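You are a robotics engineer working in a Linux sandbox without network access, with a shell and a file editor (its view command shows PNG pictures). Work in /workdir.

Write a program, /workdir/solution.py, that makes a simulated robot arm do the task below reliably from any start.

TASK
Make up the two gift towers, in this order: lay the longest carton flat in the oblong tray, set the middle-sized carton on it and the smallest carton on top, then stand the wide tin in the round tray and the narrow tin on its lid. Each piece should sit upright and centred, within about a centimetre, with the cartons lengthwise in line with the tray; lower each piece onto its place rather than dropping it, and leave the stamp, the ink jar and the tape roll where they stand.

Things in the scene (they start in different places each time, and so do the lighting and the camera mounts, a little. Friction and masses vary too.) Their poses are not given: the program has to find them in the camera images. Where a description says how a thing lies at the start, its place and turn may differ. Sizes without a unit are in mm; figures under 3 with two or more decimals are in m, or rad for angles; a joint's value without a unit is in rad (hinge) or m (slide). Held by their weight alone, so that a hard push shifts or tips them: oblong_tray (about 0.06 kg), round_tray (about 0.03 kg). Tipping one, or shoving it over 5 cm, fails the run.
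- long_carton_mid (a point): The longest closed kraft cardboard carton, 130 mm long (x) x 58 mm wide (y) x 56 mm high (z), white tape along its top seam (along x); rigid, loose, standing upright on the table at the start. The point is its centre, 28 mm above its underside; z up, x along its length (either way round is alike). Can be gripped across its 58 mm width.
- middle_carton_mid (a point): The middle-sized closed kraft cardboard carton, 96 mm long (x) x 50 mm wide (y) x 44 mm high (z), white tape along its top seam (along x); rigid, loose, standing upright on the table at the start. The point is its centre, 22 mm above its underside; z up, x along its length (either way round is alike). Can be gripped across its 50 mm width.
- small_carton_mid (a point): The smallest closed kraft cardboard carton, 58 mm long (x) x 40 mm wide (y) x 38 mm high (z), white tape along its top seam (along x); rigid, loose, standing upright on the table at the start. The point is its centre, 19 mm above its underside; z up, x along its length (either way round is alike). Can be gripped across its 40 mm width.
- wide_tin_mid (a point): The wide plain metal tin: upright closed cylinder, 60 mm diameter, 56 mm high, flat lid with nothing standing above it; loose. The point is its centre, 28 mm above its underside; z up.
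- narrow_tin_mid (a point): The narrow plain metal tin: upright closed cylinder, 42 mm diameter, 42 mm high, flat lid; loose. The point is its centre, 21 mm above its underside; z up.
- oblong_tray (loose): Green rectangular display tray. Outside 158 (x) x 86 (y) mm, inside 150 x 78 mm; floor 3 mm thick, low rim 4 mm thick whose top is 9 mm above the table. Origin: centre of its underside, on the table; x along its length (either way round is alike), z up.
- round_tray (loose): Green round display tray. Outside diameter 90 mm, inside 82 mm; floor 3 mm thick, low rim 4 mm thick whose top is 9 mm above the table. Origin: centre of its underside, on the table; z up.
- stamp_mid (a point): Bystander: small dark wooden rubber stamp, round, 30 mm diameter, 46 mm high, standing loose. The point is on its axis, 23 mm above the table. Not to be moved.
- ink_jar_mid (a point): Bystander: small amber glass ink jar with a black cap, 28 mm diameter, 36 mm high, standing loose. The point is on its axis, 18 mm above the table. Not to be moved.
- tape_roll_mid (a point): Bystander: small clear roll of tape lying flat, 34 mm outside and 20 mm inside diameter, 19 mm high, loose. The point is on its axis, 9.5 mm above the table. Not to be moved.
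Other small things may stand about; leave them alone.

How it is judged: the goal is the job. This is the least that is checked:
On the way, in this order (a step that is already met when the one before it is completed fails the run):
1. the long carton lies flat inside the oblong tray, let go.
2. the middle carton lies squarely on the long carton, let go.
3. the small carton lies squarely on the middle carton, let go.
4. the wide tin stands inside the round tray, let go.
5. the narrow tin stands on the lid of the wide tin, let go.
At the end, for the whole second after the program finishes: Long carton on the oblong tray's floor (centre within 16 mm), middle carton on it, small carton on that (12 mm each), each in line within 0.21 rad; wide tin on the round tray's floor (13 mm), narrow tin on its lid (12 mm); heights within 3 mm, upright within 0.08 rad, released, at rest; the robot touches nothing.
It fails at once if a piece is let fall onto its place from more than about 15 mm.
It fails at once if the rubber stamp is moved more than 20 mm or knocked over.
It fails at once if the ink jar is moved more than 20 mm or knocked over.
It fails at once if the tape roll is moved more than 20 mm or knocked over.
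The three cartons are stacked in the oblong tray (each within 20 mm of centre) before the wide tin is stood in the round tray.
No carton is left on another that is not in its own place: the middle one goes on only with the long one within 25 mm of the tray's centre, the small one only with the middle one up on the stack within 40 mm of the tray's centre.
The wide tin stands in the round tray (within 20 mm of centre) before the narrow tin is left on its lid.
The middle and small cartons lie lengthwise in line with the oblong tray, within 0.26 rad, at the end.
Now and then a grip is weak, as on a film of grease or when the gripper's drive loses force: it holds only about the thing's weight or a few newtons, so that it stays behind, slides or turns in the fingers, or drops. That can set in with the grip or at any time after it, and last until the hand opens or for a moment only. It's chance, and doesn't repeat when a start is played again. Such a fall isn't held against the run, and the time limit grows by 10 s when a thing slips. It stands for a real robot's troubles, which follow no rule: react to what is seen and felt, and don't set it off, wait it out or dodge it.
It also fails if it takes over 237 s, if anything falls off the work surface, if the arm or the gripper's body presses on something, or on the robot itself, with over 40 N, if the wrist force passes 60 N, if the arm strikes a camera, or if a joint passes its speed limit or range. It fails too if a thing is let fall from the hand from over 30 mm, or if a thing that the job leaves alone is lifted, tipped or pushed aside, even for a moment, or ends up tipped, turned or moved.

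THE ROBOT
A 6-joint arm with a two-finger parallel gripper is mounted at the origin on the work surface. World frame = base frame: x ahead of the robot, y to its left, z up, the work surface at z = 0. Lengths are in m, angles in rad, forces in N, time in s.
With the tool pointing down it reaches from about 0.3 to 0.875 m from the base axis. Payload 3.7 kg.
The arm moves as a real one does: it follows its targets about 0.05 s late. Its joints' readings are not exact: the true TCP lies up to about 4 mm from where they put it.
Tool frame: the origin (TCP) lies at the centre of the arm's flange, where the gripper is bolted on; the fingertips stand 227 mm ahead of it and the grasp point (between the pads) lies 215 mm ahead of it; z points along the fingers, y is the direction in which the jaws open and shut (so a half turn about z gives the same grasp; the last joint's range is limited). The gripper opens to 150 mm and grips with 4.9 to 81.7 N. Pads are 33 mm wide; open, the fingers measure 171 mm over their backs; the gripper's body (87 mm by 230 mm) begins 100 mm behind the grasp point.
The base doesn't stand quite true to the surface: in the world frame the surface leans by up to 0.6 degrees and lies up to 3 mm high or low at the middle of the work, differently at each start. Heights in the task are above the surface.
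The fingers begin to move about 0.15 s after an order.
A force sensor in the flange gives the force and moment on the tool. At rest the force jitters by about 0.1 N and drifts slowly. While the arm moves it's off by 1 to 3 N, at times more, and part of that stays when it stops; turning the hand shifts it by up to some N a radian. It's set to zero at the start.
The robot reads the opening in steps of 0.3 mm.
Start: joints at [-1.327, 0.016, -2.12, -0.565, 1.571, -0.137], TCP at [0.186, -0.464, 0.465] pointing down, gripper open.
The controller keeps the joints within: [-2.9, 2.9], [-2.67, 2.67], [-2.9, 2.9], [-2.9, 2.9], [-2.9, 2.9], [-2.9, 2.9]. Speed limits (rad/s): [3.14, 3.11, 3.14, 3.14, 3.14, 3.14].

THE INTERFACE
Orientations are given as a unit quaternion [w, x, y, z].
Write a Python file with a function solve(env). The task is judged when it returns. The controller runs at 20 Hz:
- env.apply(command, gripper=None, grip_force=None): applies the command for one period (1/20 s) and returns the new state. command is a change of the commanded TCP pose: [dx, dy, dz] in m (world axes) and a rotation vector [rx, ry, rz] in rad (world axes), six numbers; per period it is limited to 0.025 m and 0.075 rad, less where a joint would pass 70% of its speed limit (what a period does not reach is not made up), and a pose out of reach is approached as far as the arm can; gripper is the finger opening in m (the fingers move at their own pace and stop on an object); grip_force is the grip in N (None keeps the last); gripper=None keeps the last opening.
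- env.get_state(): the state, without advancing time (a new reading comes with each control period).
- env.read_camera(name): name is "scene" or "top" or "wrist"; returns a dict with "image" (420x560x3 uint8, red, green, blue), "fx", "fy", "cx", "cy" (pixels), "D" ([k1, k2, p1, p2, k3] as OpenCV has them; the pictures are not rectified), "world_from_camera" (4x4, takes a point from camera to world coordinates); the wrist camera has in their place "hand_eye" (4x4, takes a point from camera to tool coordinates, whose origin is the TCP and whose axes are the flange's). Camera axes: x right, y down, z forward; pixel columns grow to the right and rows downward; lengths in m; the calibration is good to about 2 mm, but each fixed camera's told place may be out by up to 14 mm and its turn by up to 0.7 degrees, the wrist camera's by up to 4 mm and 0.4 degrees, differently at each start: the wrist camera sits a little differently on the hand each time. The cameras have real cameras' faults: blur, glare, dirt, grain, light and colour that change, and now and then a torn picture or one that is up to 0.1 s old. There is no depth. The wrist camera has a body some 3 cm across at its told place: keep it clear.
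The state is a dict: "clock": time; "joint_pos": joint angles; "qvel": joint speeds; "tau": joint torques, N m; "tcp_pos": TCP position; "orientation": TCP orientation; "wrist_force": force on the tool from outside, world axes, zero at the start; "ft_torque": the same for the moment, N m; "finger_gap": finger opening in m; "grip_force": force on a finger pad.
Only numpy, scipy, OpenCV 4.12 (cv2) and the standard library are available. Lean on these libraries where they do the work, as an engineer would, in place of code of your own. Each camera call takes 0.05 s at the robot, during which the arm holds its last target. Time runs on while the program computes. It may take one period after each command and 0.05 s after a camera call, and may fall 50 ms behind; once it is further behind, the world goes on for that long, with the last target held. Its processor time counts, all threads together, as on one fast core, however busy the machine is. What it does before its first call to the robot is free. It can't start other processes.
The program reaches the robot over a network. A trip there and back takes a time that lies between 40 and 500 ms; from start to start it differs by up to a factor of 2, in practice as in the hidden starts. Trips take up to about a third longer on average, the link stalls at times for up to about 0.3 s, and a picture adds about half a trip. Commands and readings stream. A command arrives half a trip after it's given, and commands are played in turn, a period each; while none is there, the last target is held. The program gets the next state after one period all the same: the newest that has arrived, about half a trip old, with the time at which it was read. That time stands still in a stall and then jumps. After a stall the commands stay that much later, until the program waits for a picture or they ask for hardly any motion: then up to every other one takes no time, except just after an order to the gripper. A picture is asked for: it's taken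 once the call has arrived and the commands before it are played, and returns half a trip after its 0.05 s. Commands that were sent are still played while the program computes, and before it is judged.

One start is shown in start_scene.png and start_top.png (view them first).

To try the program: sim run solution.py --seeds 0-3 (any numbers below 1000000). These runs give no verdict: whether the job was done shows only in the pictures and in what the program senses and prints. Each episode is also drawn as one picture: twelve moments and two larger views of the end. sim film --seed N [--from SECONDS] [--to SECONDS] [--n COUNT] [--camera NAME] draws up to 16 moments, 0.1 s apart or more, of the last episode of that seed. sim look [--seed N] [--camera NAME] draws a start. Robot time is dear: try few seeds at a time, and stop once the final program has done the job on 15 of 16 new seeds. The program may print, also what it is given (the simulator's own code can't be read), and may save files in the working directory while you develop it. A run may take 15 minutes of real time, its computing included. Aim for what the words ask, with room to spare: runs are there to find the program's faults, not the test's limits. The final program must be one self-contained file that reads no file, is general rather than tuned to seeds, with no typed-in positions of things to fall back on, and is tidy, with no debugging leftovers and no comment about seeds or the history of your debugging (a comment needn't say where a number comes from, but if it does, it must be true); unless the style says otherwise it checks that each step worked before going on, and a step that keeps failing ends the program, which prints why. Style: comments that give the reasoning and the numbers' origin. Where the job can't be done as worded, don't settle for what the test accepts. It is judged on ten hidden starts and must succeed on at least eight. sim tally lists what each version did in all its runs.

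View /workdir/start_scene.png

View /workdir/start_top.png

```bash
cd /workdir; ls -la; sim --help; nproc; python3 -c "import cv2,scipy,numpy;print(cv2.__version__,scipy.__version__,numpy.__version__)"; pip list 2>/dev/null
```

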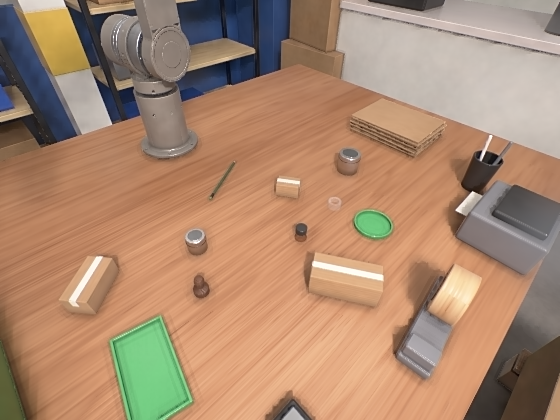

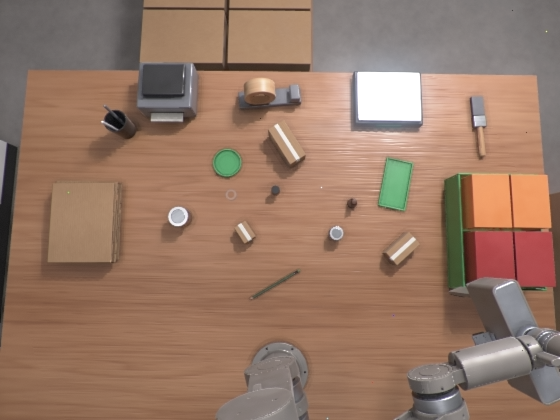

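```text
total 544
drwxr-xr-x  3 agent agent   4096 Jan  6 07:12 .
drwxr-xr-x 23 root  root    4096 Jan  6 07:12 ..
drwxr-xr-x  2 agent agent   4096 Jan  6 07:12 pics
-rw-r--r--  1 agent agent 295261 Jan  1  1970 start_scene.png
-rw-r--r--  1 agent agent 245079 Jan  1  1970 start_top.png
usage: sim [-h] {run,look,film,tally} ...

positional arguments:
  {run,look,film,tally}

options:
  -h, --help            show this help message and exit
4
4.12.0 1.16.1 2.3.5
```

```bash
cd /workdir; for c in run look film tally; do sim $c --help; done; ls pics; for s in 0 1 2; do sim look --seed $s; done; sim look --seed 0 --camera wrist; ls pics
```

```text
usage: sim run [-h] [--seeds SEEDS] [--film] program

positional arguments:
  program

options:
  -h, --help     show this help message and exit
  --seeds SEEDS
  --film
usage: sim look [-h] [--seed SEED] [--camera CAMERA]

options:
  -h, --help       show this help message and exit
  --seed SEED
  --camera CAMERA
usage: sim film [-h] [--seed SEED] [--from START] [--to STOP] [--n N]
                [--camera CAMERA]

options:
  -h, --help       show this help message and exit
  --seed SEED
  --from START
  --to STOP
  --n N
  --camera CAMERA
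usage: sim tally [-h] [program]

positional arguments:
  program

options:
  -h, --help  show this help message and exit
picture: /workdir/pics/look_1.png
picture: /workdir/pics/look_2.png
picture: /workdir/pics/look_3.png
picture: /workdir/pics/look_4.png
look_1.png
look_2.png
look_3.png
look_4.png
```

View /workdir/pics/look_1.png

View /workdir/pics/look_2.png

View /workdir/pics/look_3.png

View /workdir/pics/look_4.png

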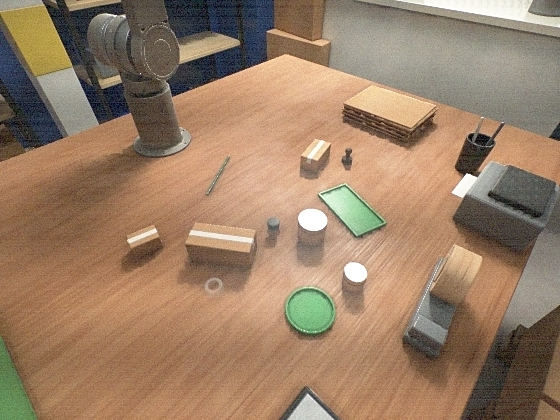

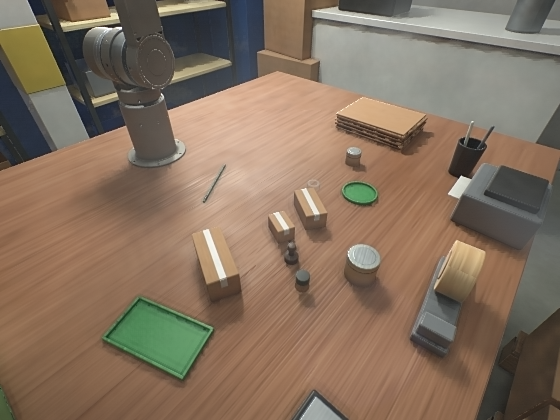

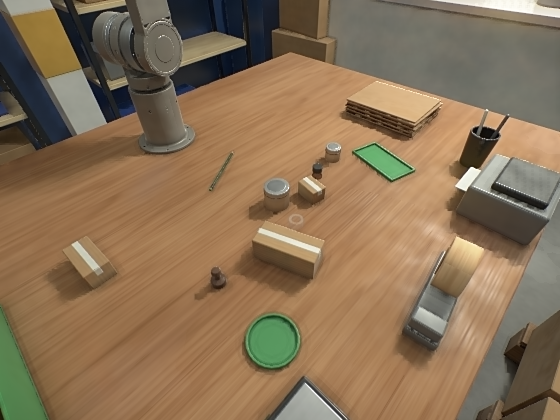

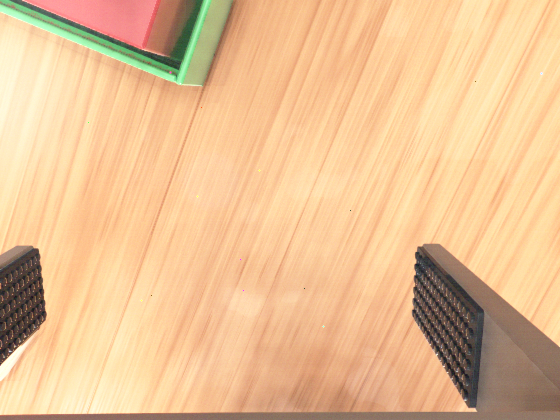

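```bash
cd /workdir; mkdir -p data; cat > probe.py <<'E'
import numpy as np, cv2, pickle, time, os
from scipy.spatial.transform import Rotation as R
np.set_printoptions(precision=4,suppress=True,linewidth=150)
def solve(env):
    s=env.get_state(); print(s)
    for n in ['scene','top','wrist']:
        c=env.read_camera(n); print(n,{k:v for k,v in c.items() if k!='image'}, env.get_state()['clock'])
    for i in range(12):
        s=env.apply([0.01 if i<5 else 0,0,0,0,0,0]); print(s['clock'],s['tcp_pos'])
    for i in range(12):
        s=env.apply([0]*6,gripper=0.05); print(s['clock'],s['tcp_pos'],s['finger_gap'])
E
sim run probe.py --seeds 0
```

```text
seed 0: ran (4.18 s)
  peaks (forces smoothed over 0.04 s; joint_speed as a share of its limit): {'wrist_N': 2.67, 'joint_speed': 0.13}
  printed:
    {'clock': 0.0, 'joint_pos': array([-1.3268,  0.0164, -2.1196, -0.5643,  1.5708, -0.1368]), 'qvel': array([ 0.0012, -0.0009, -0.0026, -0.0019, -0.0025, -0.0004]), 'tau': array([ -0.0361, -17.1319,  18.2218,  -4.7729,  -0.0035,   0.0038]), 'tcp_pos': array([ 0.1859, -0.4642,  0.4651]), 'orientation': array([-0.0003,  0.8282, -0.5605, -0.0003]), 'wrist_force': array([0., 0., 0.]), 'ft_torque': array([-0.    , -0.0006,  0.0004]), 'grip_force': 0.0, 'finger_gap': 0.15006}
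    scene {'fx': 305.08333333333337, 'fy': 305.08333333333337, 'cx': 279.7916666666667, 'cy': 209.79166666666666, 'D': array([0., 0., 0., 0., 0.]), 'world_from_camera': array([[ 0.7384,  0.4732, -0.4804,  0.8224],
           [ 0.6743, -0.5119,  0.5323, -0.3679],
           [ 0.0059, -0.717 , -0.6971,  0.531 ],
           [ 0.    ,  0.    ,  0.    ,  1.    ]])} 0.325
    top {'fx': 380.52, 'fy': 380.03, 'cx': 282.44875, 'cy': 209.47375, 'D': array([-0.0541,  0.0611, -0.001 , -0.0001, -0.0206]), 'world_from_camera': array([[-0.013 , -0.9898,  0.1421,  0.3477],
           [-0.9999,  0.0135,  0.0024, -0.0175],
           [-0.0043, -0.1421, -0.9898,  1.1849],
           [ 0.    ,  0.    ,  0.    ,  1.    ]])} 0.85
    wrist {'fx': 530.5124999999999, 'fy': 530.5124999999999, 'cx': 276.875, 'cy': 214.3125, 'D': array([0.0227, 0.    , 0.    , 0.    , 0.    ]), 'hand_eye': array([[ 0.0002, -0.9732, -0.2298,  0.0745],
           [ 1.    ,  0.0006, -0.0016,  0.0208],
           [ 0.0017, -0.2298,  0.9732,  0.0187],
           [ 0.    ,  0.    ,  0.    ,  1.    ]])} 1.2917
    1.325 [ 0.1859 -0.4642  0.4651]
    1.375 [ 0.1859 -0.4642  0.4651]
    1.4917 [ 0.1859 -0.4642  0.4651]
    1.5333 [ 0.1859 -0.4642  0.4651]
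    1.575 [ 0.1859 -0.4642  0.4651]
    1.625 [ 0.1859 -0.4642  0.4651]
    1.6833 [ 0.189  -0.4641  0.4654]
    1.7333 [ 0.1979 -0.4641  0.466 ]
    1.7583 [ 0.2032 -0.4642  0.4662]
    1.8083 [ 0.2141 -0.4643  0.4665]
    1.8583 [ 0.2247 -0.4643  0.4664]
    1.8917 [ 0.2315 -0.4643  0.4663]
    1.9417 [ 0.2374 -0.4643  0.466 ] 0.15006
    2.0167 [ 0.2376 -0.4643  0.4654] 0.15006
    2.0667 [ 0.2368 -0.4643  0.4652] 0.15006
    2.0833 [ 0.2365 -0.4643  0.4651] 0.15006
    2.1333 [ 0.236  -0.4644  0.4652] 0.15006
    2.1833 [ 0.2357 -0.4644  0.4653] 0.15006
    2.2833 [ 0.2355 -0.4644  0.4655] 0.15006
    2.3 [ 0.2355 -0.4644  0.4655] 0.15006
    2.3333 [ 0.2355 -0.4644  0.4655] 0.15006
    2.3833 [ 0.2355 -0.4644  0.4655] 0.14945
    2.4333 [ 0.2355 -0.4644  0.4655] 0.14396
    2.4833 [ 0.2355 -0.4644  0.4655] 0.13633499999999998
seed 0 drawn, picture: /workdir/pics/film_1_0.png
1 run
```

```bash
cd /workdir; for s in $(seq 0 15); do f=$(sim look --seed $s --camera top | awk '{print $2}'); cp $f data/looktop_$s.png; done
python3 -c "
import cv2,numpy as np
for k in range(2):
  ims=[cv2.resize(cv2.imread(f'data/looktop_{s}.png')[50:330,90:490],None,fx=1.6,fy=1.6,interpolation=cv2.INTER_CUBIC) for s in range(k*7,k*7+9)]
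  cv2.imwrite(f'm{k}.png',np.vstack([np.hstack(ims[i*3:i*3+3]) for i in range(3)]))
"
```

View /workdir/m0.png

View /workdir/m1.png

View /workdir/pics/film_1_0.png

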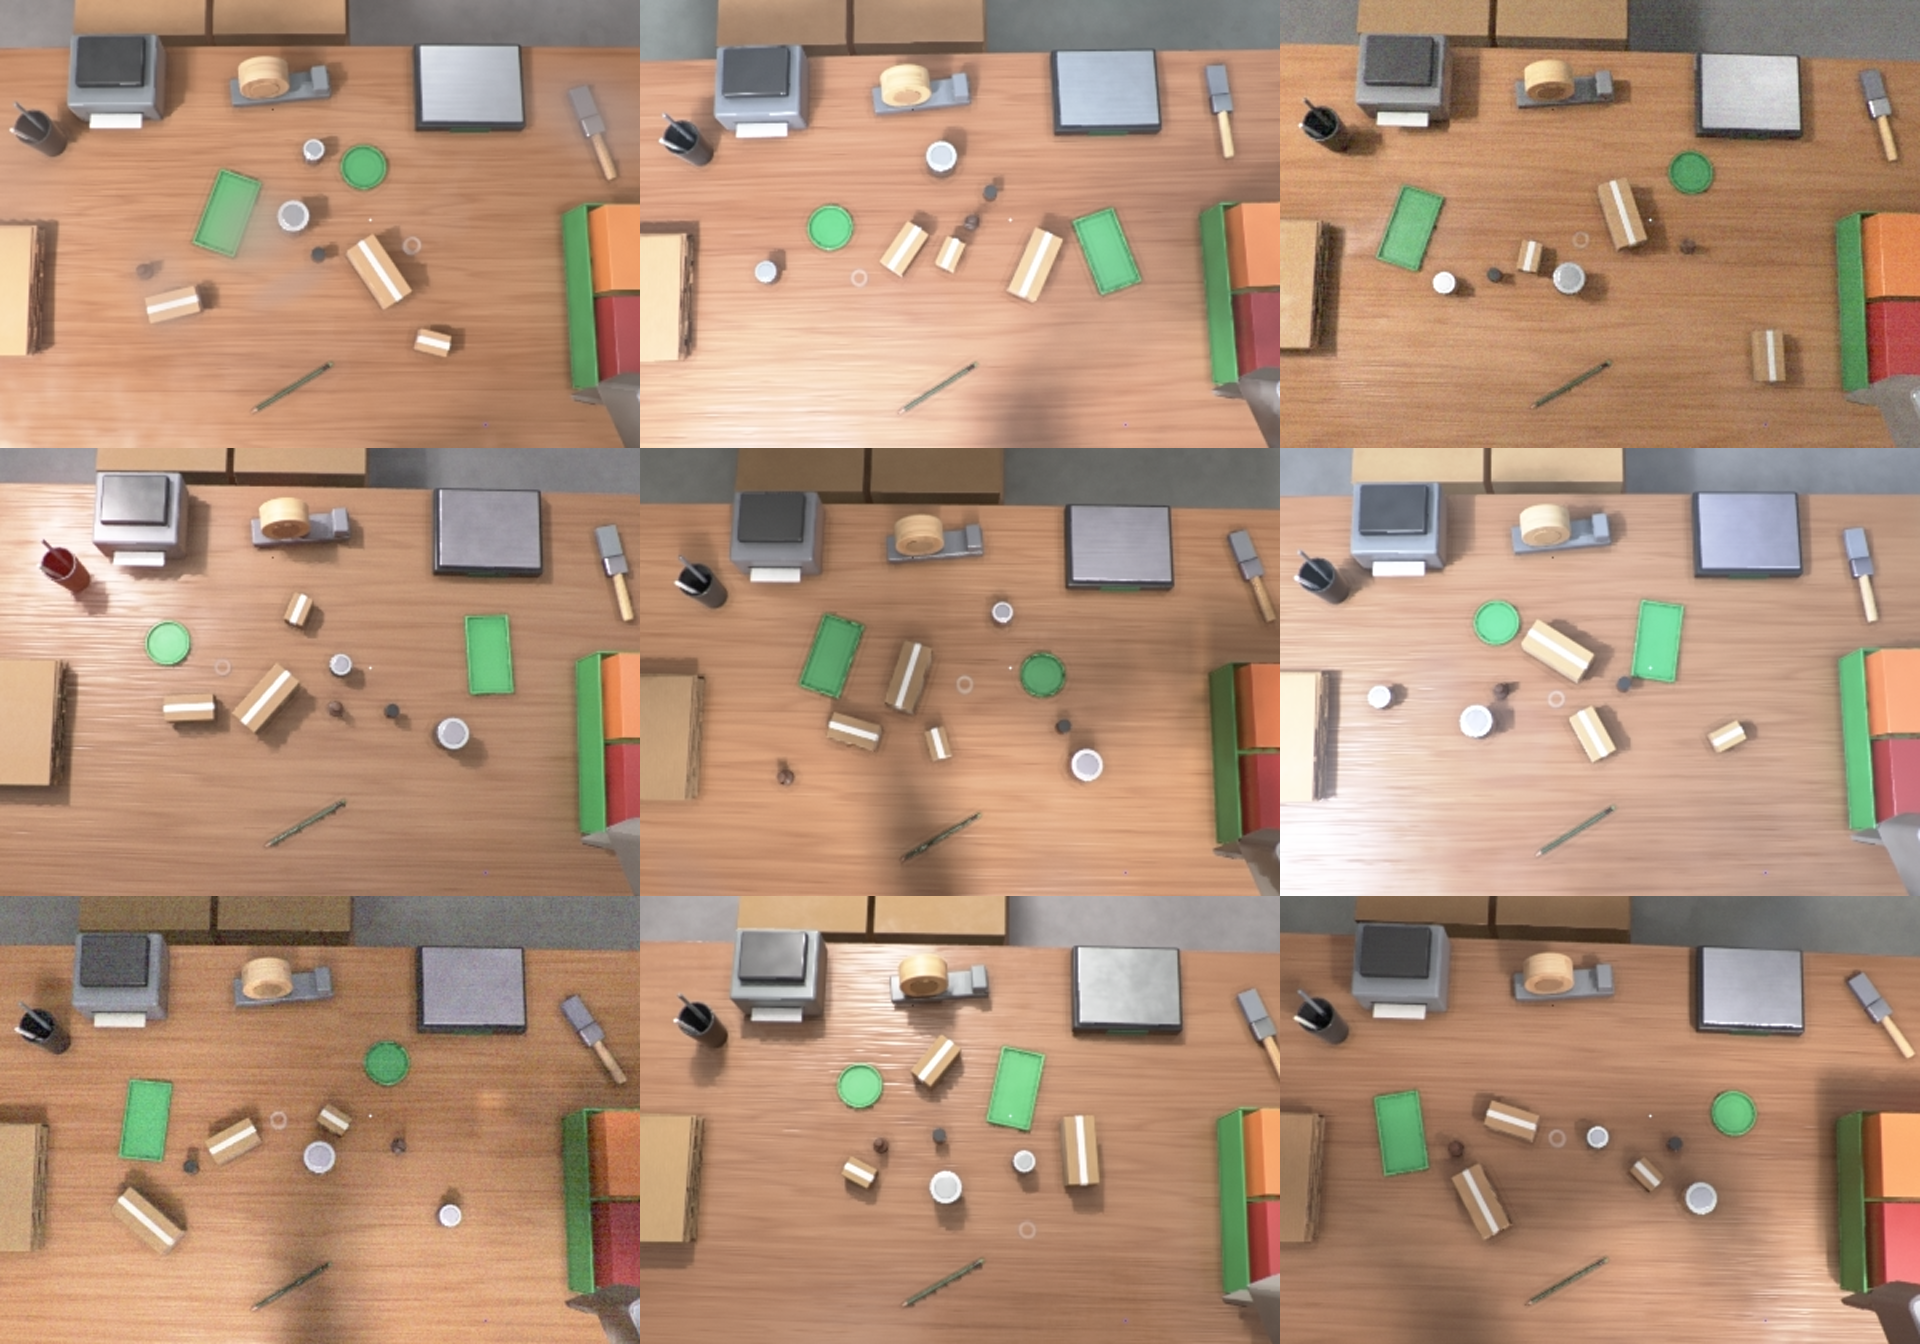

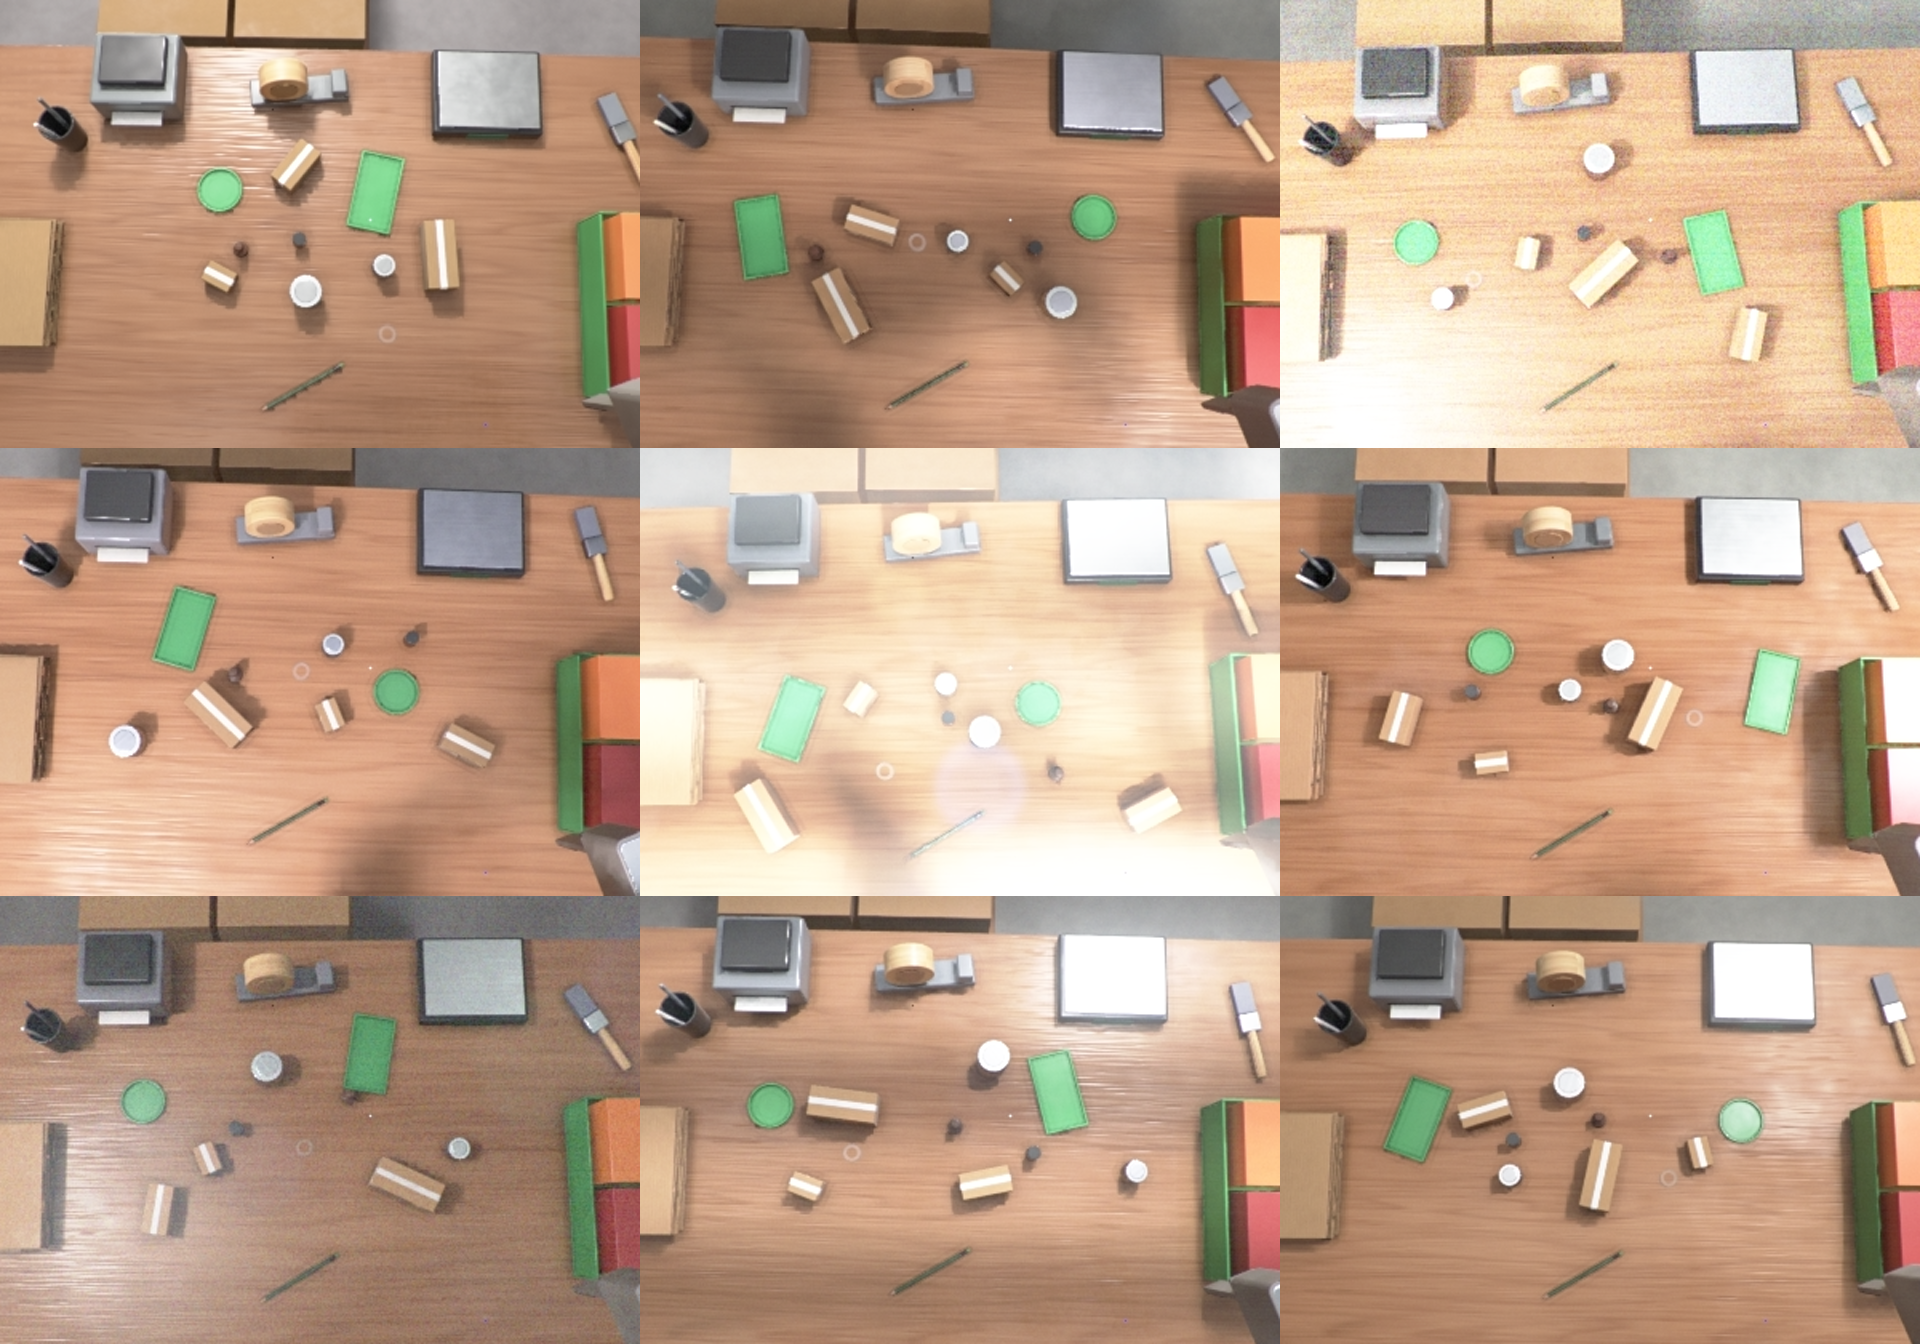

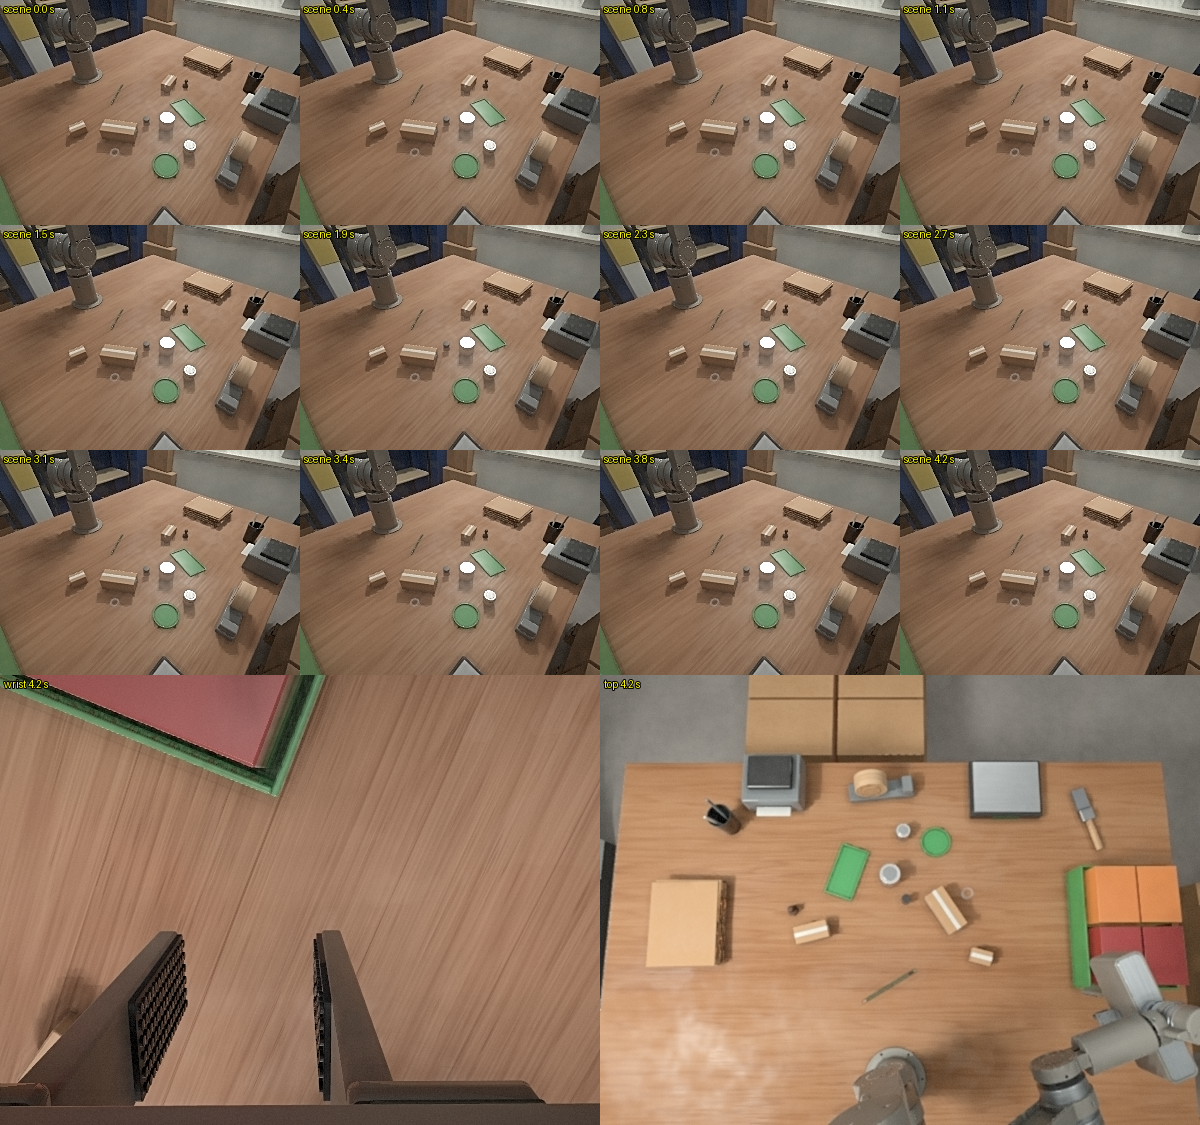

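```bash
cd /workdir; cat > collect.py <<'E'
import numpy as np, cv2, pickle, time, os
from scipy.spatial.transform import Rotation as R
np.set_printoptions(precision=4,suppress=True,linewidth=150)
def rot(s): return R.from_quat(s['orientation'],scalar_first=True)
def down(yaw,tilt=0): return R.from_euler('z',yaw)*R.from_euler('x',np.pi)*R.from_euler('y',tilt)
def solve(env):
    s=env.get_state(); P=[s['tcp_pos'].copy(),rot(s)]; out=[]
    def move(p,r):
        d=np.array(p)-P[0]; w=(r*P[1].inv()).as_rotvec()
        n=int(max(np.linalg.norm(d)/.02*1.57,np.linalg.norm(w)/.07*1.57,8))+1
        for k in np.diff((1-np.cos(np.linspace(0,np.pi,n+1)))/2): env.apply(np.r_[d,w]*k)
        for k in range(4): env.apply(np.zeros(6))
        P[:]=[np.array(p),r]
    def snap(n):
        c=env.read_camera(n); s=env.get_state(); out.append((n,c,s))
        print(n,round(s['clock'],2),(s['tcp_pos']-P[0])*1e3,(rot(s)*P[1].inv()).as_rotvec()*1e3,s['joint_pos'],s['wrist_force'])
    snap('top');snap('scene')
    for x,y in [(.33,-.28),(.33,0),(.33,.28),(.48,.24),(.5,0),(.48,-.24)]:
        move([x,y,.52],down(0,.2)); snap('wrist')
    move([.48,-.1,.38],down(-.8)); snap('wrist')
    move([.48,.1,.38],down(.8)); snap('wrist')
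    k=len([f for f in os.listdir('data') if f.endswith('pkl')])
    pickle.dump(out,open(f'data/s_{abs(hash(out[0][1]["image"].tobytes()))%100000}.pkl','wb'))
E
sim run collect.py --seeds 0; ls data/*.pkl
cat > show.py <<'E'
import pickle,sys,cv2,numpy as np
d=pickle.load(open(sys.argv[1],'rb'))
ims=[c['image'][...,::-1] for n,c,s in d if n!='scene']
cv2.imwrite('m0.png',np.vstack([np.hstack(ims[i*3:i*3+3]) for i in range(3)]))
E
python3 show.py data/*.pkl
```

View /workdir/m0.png

```text
seed 0: ran (16.96 s)
  peaks (forces smoothed over 0.04 s; joint_speed as a share of its limit): {'wrist_N': 2.47, 'joint_speed': 0.55}
  printed:
    top 0.33 [ 0.0057  0.002  -0.0067] [ 0.0185  0.0095 -0.0153] [-1.3268  0.0164 -2.1196 -0.5643  1.5708 -0.1368] [-0.059   0.0144  0.0444]
    scene 0.85 [0.0035 0.0032 0.003 ] [-0.0066  0.0044  0.0016] [-1.3268  0.0164 -2.1196 -0.5643  1.5708 -0.1368] [-0.0078 -0.1214  0.0395]
    wrist 3.02 [-0.0641  0.0438  0.3619] [-0.314  -0.9585 -0.1758] [-0.8799 -0.2105 -2.2215 -0.5696  1.725  -0.8697] [-7.6421 -3.403  -1.759 ]
    wrist 4.83 [-0.2267 -0.3098  0.2939] [-0.0796 -0.8908 -1.1643] [-0.2158 -0.5135 -2.4243 -0.5364  1.6132 -0.2105] [-8.3987 -3.2975 -1.7429]
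    wrist 6.65 [ 0.204  -0.3633  0.5564] [ 0.086  -1.4512 -1.1433] [ 0.5567 -0.1952 -2.2402 -0.6458  1.4647  0.5487] [-8.1797 -3.2934 -1.6701]
    wrist 8.04 [-0.5701 -0.0001  0.9282] [ 0.3318 -2.3434  0.1719] [ 0.3429  0.0697 -2.012  -0.7019  1.5035  0.3363] [-7.7043 -3.1887 -1.7025]
    wrist 9.68 [-0.1912  0.6316  0.4564] [-0.0824 -1.3296  1.1248] [-0.1384 -0.0159 -2.1088 -0.7216  1.5985 -0.1368] [-7.9461 -3.8986 -1.7344]
    wrist 11.36 [0.3534 0.5145 0.236 ] [ 0.0242 -0.8697  1.1081] [-0.6005  0.0634 -2.0033 -0.6622  1.684  -0.5922] [-8.9658 -3.4219 -2.3062]
    wrist 13.03 [-0.111   0.2015  0.3798] [-0.6319 -0.5032  0.3565] [-0.3446  0.1639 -2.2999 -0.8937  1.5704  0.455 ] [-2.9213 -0.1521 -0.0187]
    wrist 15.48 [-0.098   0.076   0.4211] [ 0.4353 -1.1636  0.037 ] [ 0.066   0.1641 -2.2999 -0.8944  1.5712 -0.7341] [-9.7154 -9.9389 -0.0505]
seed 0 drawn, picture: /workdir/pics/film_2_0.png
1 run
data/s_47548.pkl
```

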